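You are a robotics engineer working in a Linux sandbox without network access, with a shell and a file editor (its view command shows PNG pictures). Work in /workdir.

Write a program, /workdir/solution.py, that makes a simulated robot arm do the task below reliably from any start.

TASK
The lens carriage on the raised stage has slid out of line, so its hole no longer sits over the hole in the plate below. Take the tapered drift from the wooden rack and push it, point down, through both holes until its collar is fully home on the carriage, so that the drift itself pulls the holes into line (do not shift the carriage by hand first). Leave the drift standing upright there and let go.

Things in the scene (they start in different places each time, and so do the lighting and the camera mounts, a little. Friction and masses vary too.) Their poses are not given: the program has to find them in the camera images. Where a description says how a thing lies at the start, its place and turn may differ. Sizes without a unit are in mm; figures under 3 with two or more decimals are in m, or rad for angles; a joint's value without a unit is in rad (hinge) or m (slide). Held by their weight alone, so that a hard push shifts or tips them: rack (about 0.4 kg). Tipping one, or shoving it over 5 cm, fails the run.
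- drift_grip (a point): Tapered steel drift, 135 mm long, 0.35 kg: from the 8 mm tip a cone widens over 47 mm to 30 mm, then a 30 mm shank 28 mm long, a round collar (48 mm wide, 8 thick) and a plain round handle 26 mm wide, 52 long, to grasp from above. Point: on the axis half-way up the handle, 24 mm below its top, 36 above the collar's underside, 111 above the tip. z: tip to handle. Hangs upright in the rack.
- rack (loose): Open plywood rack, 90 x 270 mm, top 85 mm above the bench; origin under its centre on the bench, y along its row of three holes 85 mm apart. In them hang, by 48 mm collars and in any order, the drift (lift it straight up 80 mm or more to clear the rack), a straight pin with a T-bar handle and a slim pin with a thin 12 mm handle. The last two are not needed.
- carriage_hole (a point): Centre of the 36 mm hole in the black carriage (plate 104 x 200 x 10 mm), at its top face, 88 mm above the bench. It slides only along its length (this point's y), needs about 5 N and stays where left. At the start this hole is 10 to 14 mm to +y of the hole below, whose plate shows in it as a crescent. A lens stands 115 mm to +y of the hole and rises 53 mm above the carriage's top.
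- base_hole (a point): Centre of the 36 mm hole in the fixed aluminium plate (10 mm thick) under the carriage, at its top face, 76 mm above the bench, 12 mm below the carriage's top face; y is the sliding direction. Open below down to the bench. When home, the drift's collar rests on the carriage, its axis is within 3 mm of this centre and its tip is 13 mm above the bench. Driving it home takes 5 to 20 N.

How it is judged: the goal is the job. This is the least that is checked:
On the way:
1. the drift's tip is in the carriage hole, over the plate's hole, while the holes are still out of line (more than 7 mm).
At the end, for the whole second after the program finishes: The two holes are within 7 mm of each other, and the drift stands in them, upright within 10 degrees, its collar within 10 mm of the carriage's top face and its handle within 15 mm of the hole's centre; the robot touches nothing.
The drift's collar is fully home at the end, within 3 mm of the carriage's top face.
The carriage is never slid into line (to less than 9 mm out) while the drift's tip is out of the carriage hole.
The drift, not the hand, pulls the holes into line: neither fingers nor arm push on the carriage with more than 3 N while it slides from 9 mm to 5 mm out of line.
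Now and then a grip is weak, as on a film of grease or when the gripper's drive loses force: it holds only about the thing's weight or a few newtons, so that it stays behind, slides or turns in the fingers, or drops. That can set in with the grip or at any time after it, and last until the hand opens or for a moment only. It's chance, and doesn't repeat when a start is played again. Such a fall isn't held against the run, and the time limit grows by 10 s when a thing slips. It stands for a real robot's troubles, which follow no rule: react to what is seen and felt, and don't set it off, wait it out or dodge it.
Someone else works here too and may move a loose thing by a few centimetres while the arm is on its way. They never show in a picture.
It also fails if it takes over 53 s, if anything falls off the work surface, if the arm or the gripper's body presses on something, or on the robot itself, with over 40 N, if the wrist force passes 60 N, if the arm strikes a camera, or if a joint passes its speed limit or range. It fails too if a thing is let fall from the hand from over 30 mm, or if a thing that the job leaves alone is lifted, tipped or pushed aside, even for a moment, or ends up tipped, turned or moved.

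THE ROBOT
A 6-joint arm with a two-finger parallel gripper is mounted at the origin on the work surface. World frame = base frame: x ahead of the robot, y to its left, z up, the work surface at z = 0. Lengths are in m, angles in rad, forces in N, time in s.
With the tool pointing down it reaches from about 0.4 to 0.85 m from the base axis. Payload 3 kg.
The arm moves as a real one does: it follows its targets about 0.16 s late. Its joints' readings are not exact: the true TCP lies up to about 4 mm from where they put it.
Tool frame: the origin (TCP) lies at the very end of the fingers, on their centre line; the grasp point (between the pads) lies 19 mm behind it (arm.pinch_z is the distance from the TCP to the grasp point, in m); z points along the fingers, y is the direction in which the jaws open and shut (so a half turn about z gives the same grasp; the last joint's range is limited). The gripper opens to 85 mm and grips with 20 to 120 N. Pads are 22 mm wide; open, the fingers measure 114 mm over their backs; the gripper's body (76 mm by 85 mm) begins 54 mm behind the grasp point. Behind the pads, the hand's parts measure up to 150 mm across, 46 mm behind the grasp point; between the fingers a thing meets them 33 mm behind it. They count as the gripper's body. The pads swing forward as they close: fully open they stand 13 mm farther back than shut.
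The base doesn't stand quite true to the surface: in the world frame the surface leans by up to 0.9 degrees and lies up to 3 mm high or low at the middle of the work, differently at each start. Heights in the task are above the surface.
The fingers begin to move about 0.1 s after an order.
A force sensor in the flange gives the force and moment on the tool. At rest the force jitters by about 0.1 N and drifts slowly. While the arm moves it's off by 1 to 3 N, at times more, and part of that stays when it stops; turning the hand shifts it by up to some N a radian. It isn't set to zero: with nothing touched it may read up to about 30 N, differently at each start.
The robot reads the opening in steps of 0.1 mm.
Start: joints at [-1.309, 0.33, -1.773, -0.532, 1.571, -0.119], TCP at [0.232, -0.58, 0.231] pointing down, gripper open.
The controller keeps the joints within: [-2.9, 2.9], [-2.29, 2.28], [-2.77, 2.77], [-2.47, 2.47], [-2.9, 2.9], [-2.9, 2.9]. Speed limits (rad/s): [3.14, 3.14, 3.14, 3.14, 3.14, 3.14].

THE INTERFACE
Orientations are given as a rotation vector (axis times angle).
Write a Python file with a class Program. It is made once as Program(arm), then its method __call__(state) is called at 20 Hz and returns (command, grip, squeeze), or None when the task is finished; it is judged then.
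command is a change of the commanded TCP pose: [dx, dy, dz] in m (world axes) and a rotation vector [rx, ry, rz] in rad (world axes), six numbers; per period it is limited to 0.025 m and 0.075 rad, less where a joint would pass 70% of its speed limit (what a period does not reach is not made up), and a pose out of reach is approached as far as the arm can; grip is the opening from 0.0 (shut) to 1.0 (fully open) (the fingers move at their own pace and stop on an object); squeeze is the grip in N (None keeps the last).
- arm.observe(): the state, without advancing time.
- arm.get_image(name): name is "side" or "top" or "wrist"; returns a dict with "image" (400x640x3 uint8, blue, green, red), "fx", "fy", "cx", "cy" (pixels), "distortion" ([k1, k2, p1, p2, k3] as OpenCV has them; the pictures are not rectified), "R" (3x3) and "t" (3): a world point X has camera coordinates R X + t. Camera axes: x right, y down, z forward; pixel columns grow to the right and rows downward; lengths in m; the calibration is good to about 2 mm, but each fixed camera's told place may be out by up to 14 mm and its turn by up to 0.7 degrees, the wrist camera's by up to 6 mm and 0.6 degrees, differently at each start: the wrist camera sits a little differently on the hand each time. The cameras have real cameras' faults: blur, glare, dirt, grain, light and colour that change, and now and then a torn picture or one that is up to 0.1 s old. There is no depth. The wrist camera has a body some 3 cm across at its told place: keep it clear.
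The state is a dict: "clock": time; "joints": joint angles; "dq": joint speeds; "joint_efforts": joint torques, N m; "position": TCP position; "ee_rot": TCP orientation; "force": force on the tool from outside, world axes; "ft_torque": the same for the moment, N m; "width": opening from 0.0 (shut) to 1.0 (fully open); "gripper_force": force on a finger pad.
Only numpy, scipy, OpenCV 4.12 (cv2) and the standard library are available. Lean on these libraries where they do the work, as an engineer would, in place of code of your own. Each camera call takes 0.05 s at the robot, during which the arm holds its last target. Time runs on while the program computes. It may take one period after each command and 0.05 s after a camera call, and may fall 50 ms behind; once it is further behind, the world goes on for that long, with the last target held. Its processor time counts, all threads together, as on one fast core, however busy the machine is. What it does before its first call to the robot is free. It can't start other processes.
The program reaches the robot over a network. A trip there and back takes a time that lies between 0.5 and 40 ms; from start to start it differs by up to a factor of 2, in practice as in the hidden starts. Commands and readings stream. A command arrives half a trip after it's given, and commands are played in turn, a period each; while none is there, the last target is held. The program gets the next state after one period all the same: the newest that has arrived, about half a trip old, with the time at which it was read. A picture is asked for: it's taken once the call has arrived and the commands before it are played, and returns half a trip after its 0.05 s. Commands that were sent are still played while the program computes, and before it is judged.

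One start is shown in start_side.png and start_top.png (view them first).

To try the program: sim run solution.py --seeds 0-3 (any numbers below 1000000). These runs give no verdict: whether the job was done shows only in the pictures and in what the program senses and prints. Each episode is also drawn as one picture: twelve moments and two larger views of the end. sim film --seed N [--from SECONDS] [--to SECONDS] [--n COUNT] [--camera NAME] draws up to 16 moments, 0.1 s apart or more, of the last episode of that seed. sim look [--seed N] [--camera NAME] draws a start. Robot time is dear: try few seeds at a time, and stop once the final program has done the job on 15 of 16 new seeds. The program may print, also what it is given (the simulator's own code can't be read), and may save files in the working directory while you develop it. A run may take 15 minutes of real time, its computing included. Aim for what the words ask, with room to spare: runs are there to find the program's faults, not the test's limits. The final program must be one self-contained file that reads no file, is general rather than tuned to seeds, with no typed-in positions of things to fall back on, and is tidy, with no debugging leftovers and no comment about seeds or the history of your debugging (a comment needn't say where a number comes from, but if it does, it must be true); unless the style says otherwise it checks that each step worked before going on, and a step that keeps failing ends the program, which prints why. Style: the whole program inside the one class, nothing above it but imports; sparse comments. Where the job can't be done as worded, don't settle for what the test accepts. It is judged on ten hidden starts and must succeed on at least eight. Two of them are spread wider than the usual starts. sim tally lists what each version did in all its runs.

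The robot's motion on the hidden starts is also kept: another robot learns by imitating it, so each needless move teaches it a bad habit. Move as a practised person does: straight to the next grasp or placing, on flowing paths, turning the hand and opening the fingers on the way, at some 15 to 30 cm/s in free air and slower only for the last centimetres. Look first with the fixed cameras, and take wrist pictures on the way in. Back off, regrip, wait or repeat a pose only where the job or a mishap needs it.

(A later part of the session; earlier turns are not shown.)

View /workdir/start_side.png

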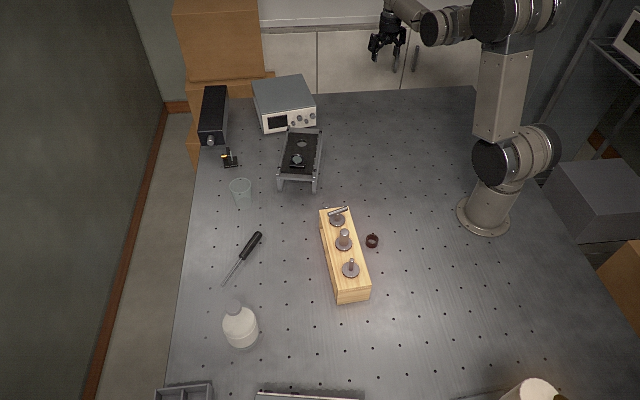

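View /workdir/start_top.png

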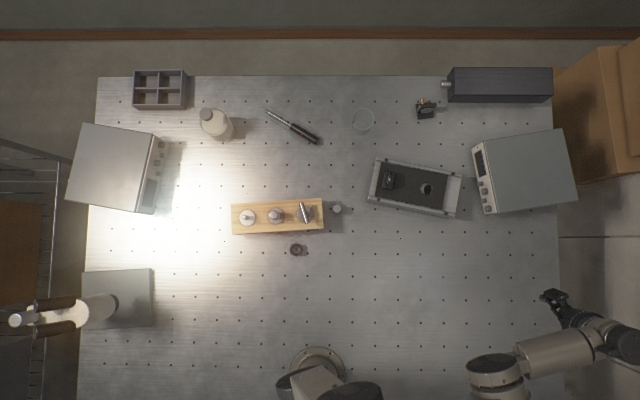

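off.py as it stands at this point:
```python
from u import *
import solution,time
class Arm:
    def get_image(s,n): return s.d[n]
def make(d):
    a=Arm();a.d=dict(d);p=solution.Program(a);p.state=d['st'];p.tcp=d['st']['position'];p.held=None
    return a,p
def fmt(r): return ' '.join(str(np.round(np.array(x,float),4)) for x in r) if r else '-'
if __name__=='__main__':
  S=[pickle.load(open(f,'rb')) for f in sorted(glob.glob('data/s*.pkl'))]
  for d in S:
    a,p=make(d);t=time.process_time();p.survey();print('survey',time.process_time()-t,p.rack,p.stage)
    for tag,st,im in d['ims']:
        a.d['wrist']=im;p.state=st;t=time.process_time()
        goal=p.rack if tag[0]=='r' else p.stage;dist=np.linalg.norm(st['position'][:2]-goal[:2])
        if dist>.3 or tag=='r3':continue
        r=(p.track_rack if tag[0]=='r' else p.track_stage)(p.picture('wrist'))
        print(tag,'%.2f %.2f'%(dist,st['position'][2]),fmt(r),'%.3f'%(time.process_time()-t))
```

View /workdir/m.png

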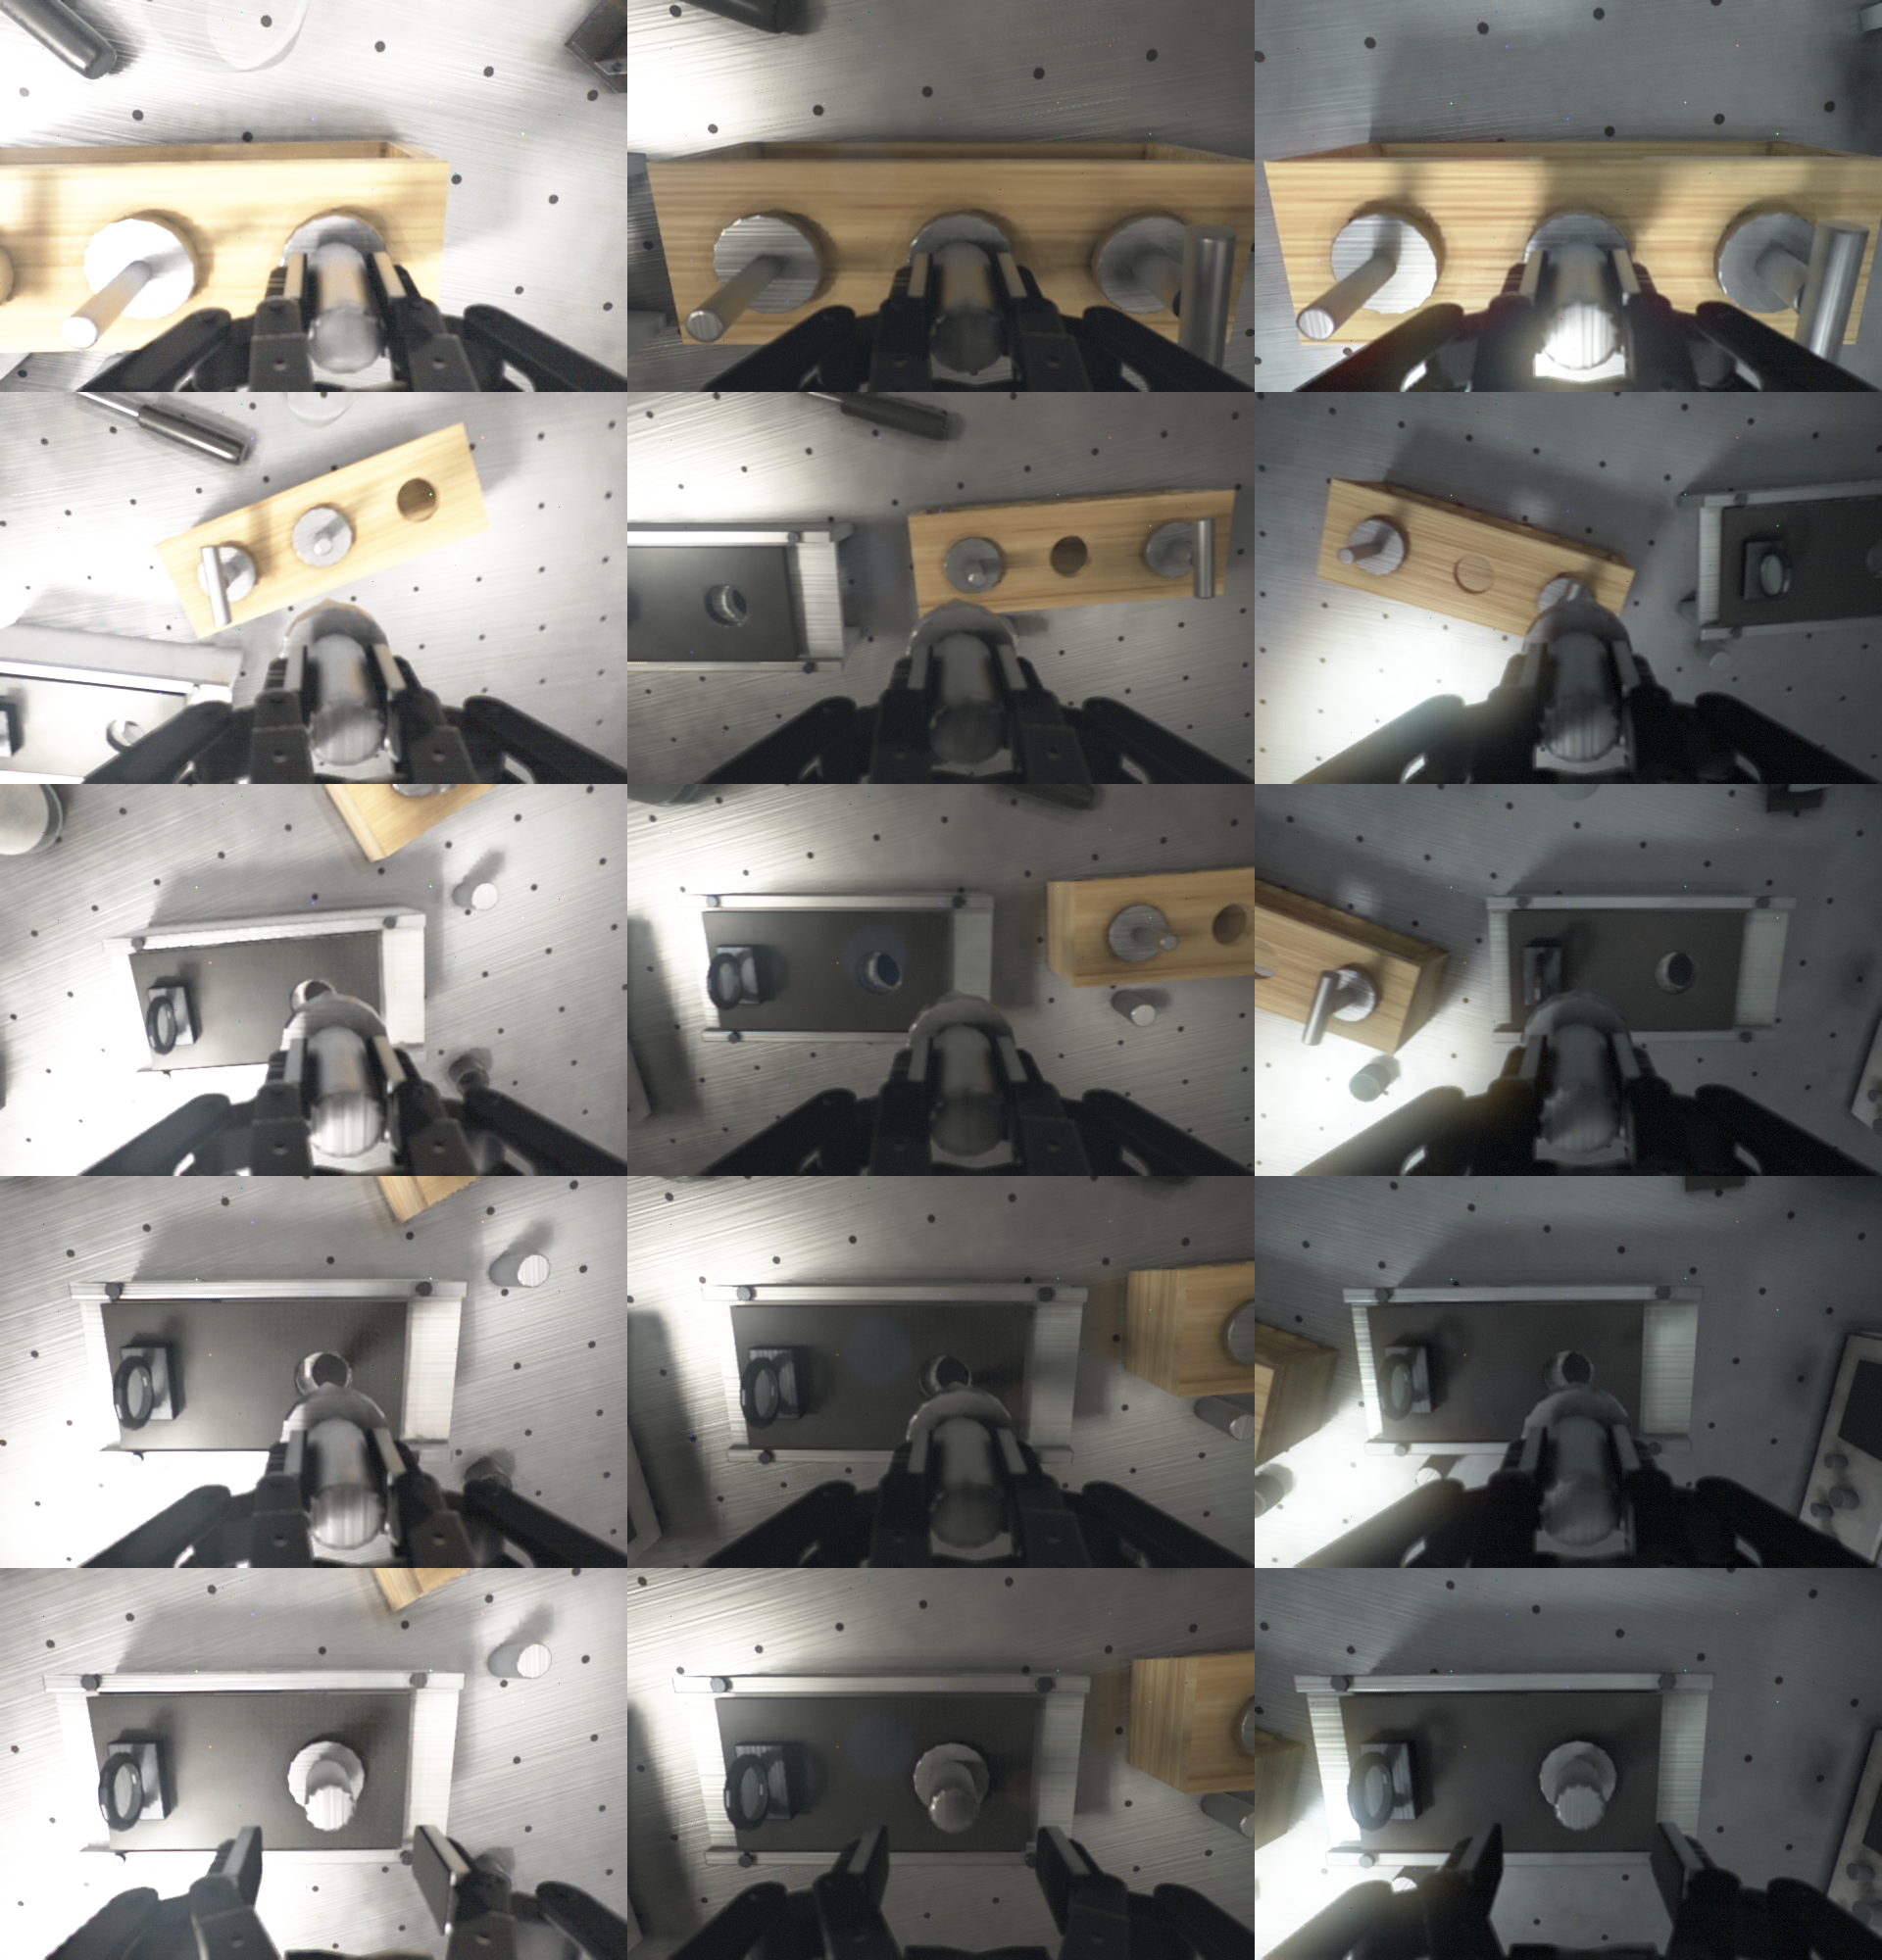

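```bash
cd /workdir; export OMP_NUM_THREADS=1 OPENBLAS_NUM_THREADS=1; cat > t1.py <<'E'
from off import *
def mk(d):
    I=d['ims'];a,p=make(dict(st=I[0][1],wrist=I[0][2],top=[i for i in I if i[0]=='top'][0][2]));p.survey();return a,p
def inhand(p,view,held):
    hand={**view,**p.mount}
    slides=np.arange(-8,41,1.)/1e3;pit=np.radians(np.arange(-10,10.1,1))
    # drift frame: z toward the tip, origin collar underside
    E=np.r_[p.ring([0,0,0],.024,64)[np.r_[0:13,51:64]],p.ring([0,0,-.06],.0127,28)]
    def m(s,a): 
        piv=np.array([0,0,-.019]);return (E+held+[0,0,s]-piv)@Ro.from_rotvec([0,a,0]).as_matrix().T+piv
    uv=np.array([p.project(hand,m(s,a)[:,0]) for s in slides for a in pit]);n=p.outline(hand,m(0,0))[1]
    ac,al=(((p.sample(view['lab'],uv+d)-p.sample(view['lab'],uv-d))**2).sum(-1) for d in (1.5*n,1.5*n[:,::-1]*[1,-1]))
    S=((ac-al)/(ac+al+20)).mean(1).reshape(len(slides),-1);i,j=np.unravel_index(S.argmax(),S.shape)
    far=S[abs(slides-slides[i])>.006].max()
    return slides[i]*1e3,np.degrees(pit[j]).round(),S.max().round(2),far.round(2),m(slides[i],pit[j])
if __name__=='__main__':
  o=[]
  for d in runs(3):
    a,p=mk(d);print('g min',min(s[0]['gripper_force'] for s in d['log'] if s[1] in('carry','drive')))
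    for k,(n,st,im,ph,held) in enumerate(d['ims']):
        a.d['wrist']=im;p.state=st;p.held=held
        if held is not None:
            v=p.picture('wrist');r=inhand(p,v,held);print(fmt(r[:4]),end=' | ')
            p.track_stage(v)
            if k%5==0:
                q=cv2.resize(np.uint8(255*(im['image']/255.)**.6),None,fx=2,fy=2)
                for z in p.project({**v,**p.mount},r[4][:,0]):cv2.circle(q,tuple((z*2+1).astype(int)),1,(0,0,255),-1)
                o.append(q[380:,500:860])
    print();v=p.picture('wrist');top=.088
    def m(x):
        sl=p.box(.0547,.1,.088,16,16)
        fx=np.concatenate([p.ring(s,.0054,10) for s in p.lattice([-.06,.06],[-.1,.1],[.089])]+[p.line([-.045,y,.076],[.045,y,.076],8) for y in(-.13,.13)])
        return p.place(x,np.r_[sl+[0,x[4],0],fx])
    sg=np.repeat([1,1,0],[64,40,16]);x=p.search(v,m,sg,p.stage,[4],np.arange(-.016,.002,.001)[:,None])
    print(p.stage,p.fit(v,m,sg,x,[.002,.002,.002,.02,.005],(4,3,2)))
    s,c=p.roundness(v,p.hole(0)+[0,0,.06],.0125);print(s,p.turn(-p.stage[3])@(c-p.hole(0)))
  cv2.imwrite('m.png',grid(o,5))
  for d in loadg():
    a,p=make(d);p.survey();R=[]
    for n in('top','side'):
        v=p.picture(n);pose,sc=p.locate(v,'rack',p.rack,.04)
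        seats=p.lattice([0],[-.085,0,.085],[.085]);E=np.concatenate([p.box(.045,.135,.085,10,20)]+[p.ring(s+[0,0,.004],.024,16) for s in seats])
        pose,sh=p.refine(v,lambda x:p.place(x,E),np.zeros(len(E)),pose,[])
        R.append([p.roundness(v,t,.0125)[0] for t in p.place(pose,seats)+[0,0,.06]])
    print(np.round(R[0],2),np.round(R[1],2),np.argmax(R,1),np.sum(R,0).argmax())
E
python3 t1.py
```

View /workdir/m.png

```text
g min 97.52483367919922
-6.0 -4.0 0.61 0.55 | 0.0 -3.0 0.64 0.59 | 0.0 -3.0 0.64 0.57 | 1.0 -2.0 0.62 0.51 | -4.0 0.0 0.64 0.54 | -6.0 -4.0 0.57 0.5 | -7.0 -5.0 0.64 0.54 | -6.0 -4.0 0.65 0.51 | -6.0 -4.0 0.65 0.53 | -7.0 -5.0 0.65 0.54 | -4.0 0.0 0.55 0.43 | -4.0 0.0 0.53 0.38 | -4.0 0.0 0.53 0.36 | 
[ 0.5166  0.1673  0.0043 -0.2841  0.0102] (array([ 0.5169,  0.1671,  0.0046, -0.2832,  0.0041]), np.float64(0.7592592592592593))
0.70640516 [0.0007 0.0012 0.06  ]
g min 97.4646520614624
-6.0 -1.0 0.59 0.52 | -5.0 0.0 0.59 0.5 | 0.0 -1.0 0.62 0.53 | 1.0 -1.0 0.59 0.51 | 1.0 -2.0 0.54 0.45 | -4.0 2.0 0.54 0.4 | -4.0 1.0 0.52 0.37 | -7.0 -2.0 0.47 0.46 | -5.0 -2.0 0.55 0.42 | -6.0 -3.0 0.59 0.48 | -6.0 -3.0 0.51 0.39 | 
[ 0.6126  0.2203  0.0032 -0.24    0.0113] (array([ 0.6127,  0.2207,  0.0031, -0.2379,  0.0045]), np.float64(0.780952380952381))
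0.56100875 [0.0006 0.0017 0.06  ]
g min 23.416770100593567
-7.0 -3.0 0.72 0.56 | -5.0 -1.0 0.76 0.62 | -5.0 -1.0 0.7 0.58 | -6.0 -2.0 0.63 0.56 | -1.0 -3.0 0.58 0.48 | 0.0 -3.0 0.62 0.54 | -5.0 1.0 0.56 0.54 | -5.0 2.0 0.4 0.32 | -7.0 -4.0 0.43 0.41 | -7.0 -5.0 0.4 0.36 | -1.0 -6.0 0.41 0.38 | -7.0 -4.0 0.47 0.44 | 
[ 0.6068 -0.1955  0.      0.2765  0.0128] (array([ 0.6067, -0.1956, -0.0003,  0.2775,  0.0022]), np.float64(0.8172043010752689))
0.7212821 [ 0.0013 -0.0009  0.06  ]
[0.31 0.73 0.17] [-0.05  0.7   0.11] [1 1] 1
[0.68 0.39 0.19] [ 0.03 -0.19  0.23] [0 2] 0
[0.48 0.39 0.03] [0.39 0.06 0.09] [0 0] 0
[0.2  0.74 0.37] [0.15 0.32 0.  ] [1 1] 1
[0.5  0.32 0.66] [0.24 0.42 0.4 ] [2 1] 2
[0.08 0.29 0.51] [0.42 0.36 0.38] [2 0] 2
[0.2  0.78 0.38] [0.12 0.8  0.04] [1 1] 1
[0.81 0.33 0.01] [0.92 0.15 0.29] [0 0] 0
[ 0.5   0.04 -0.11] [ 0.47  0.12 -0.14] [0 0] 0
[0.29 0.3  0.59] [0.4  0.25 0.36] [2 0] 2
[0.35 0.53 0.13] [-0.05  0.36  0.18] [1 1] 1
[0.49 0.9  0.08] [0.15 0.79 0.23] [1 1] 1
[0.07 0.51 0.29] [0.1  0.67 0.08] [1 1] 1
[0.27 0.22 0.54] [0.12 0.27 0.75] [2 2] 2
[ 0.64 -0.08  0.07] [0.7  0.08 0.22] [0 0] 0
[0.07 0.65 0.33] [0.08 0.46 0.04] [1 1] 1
```

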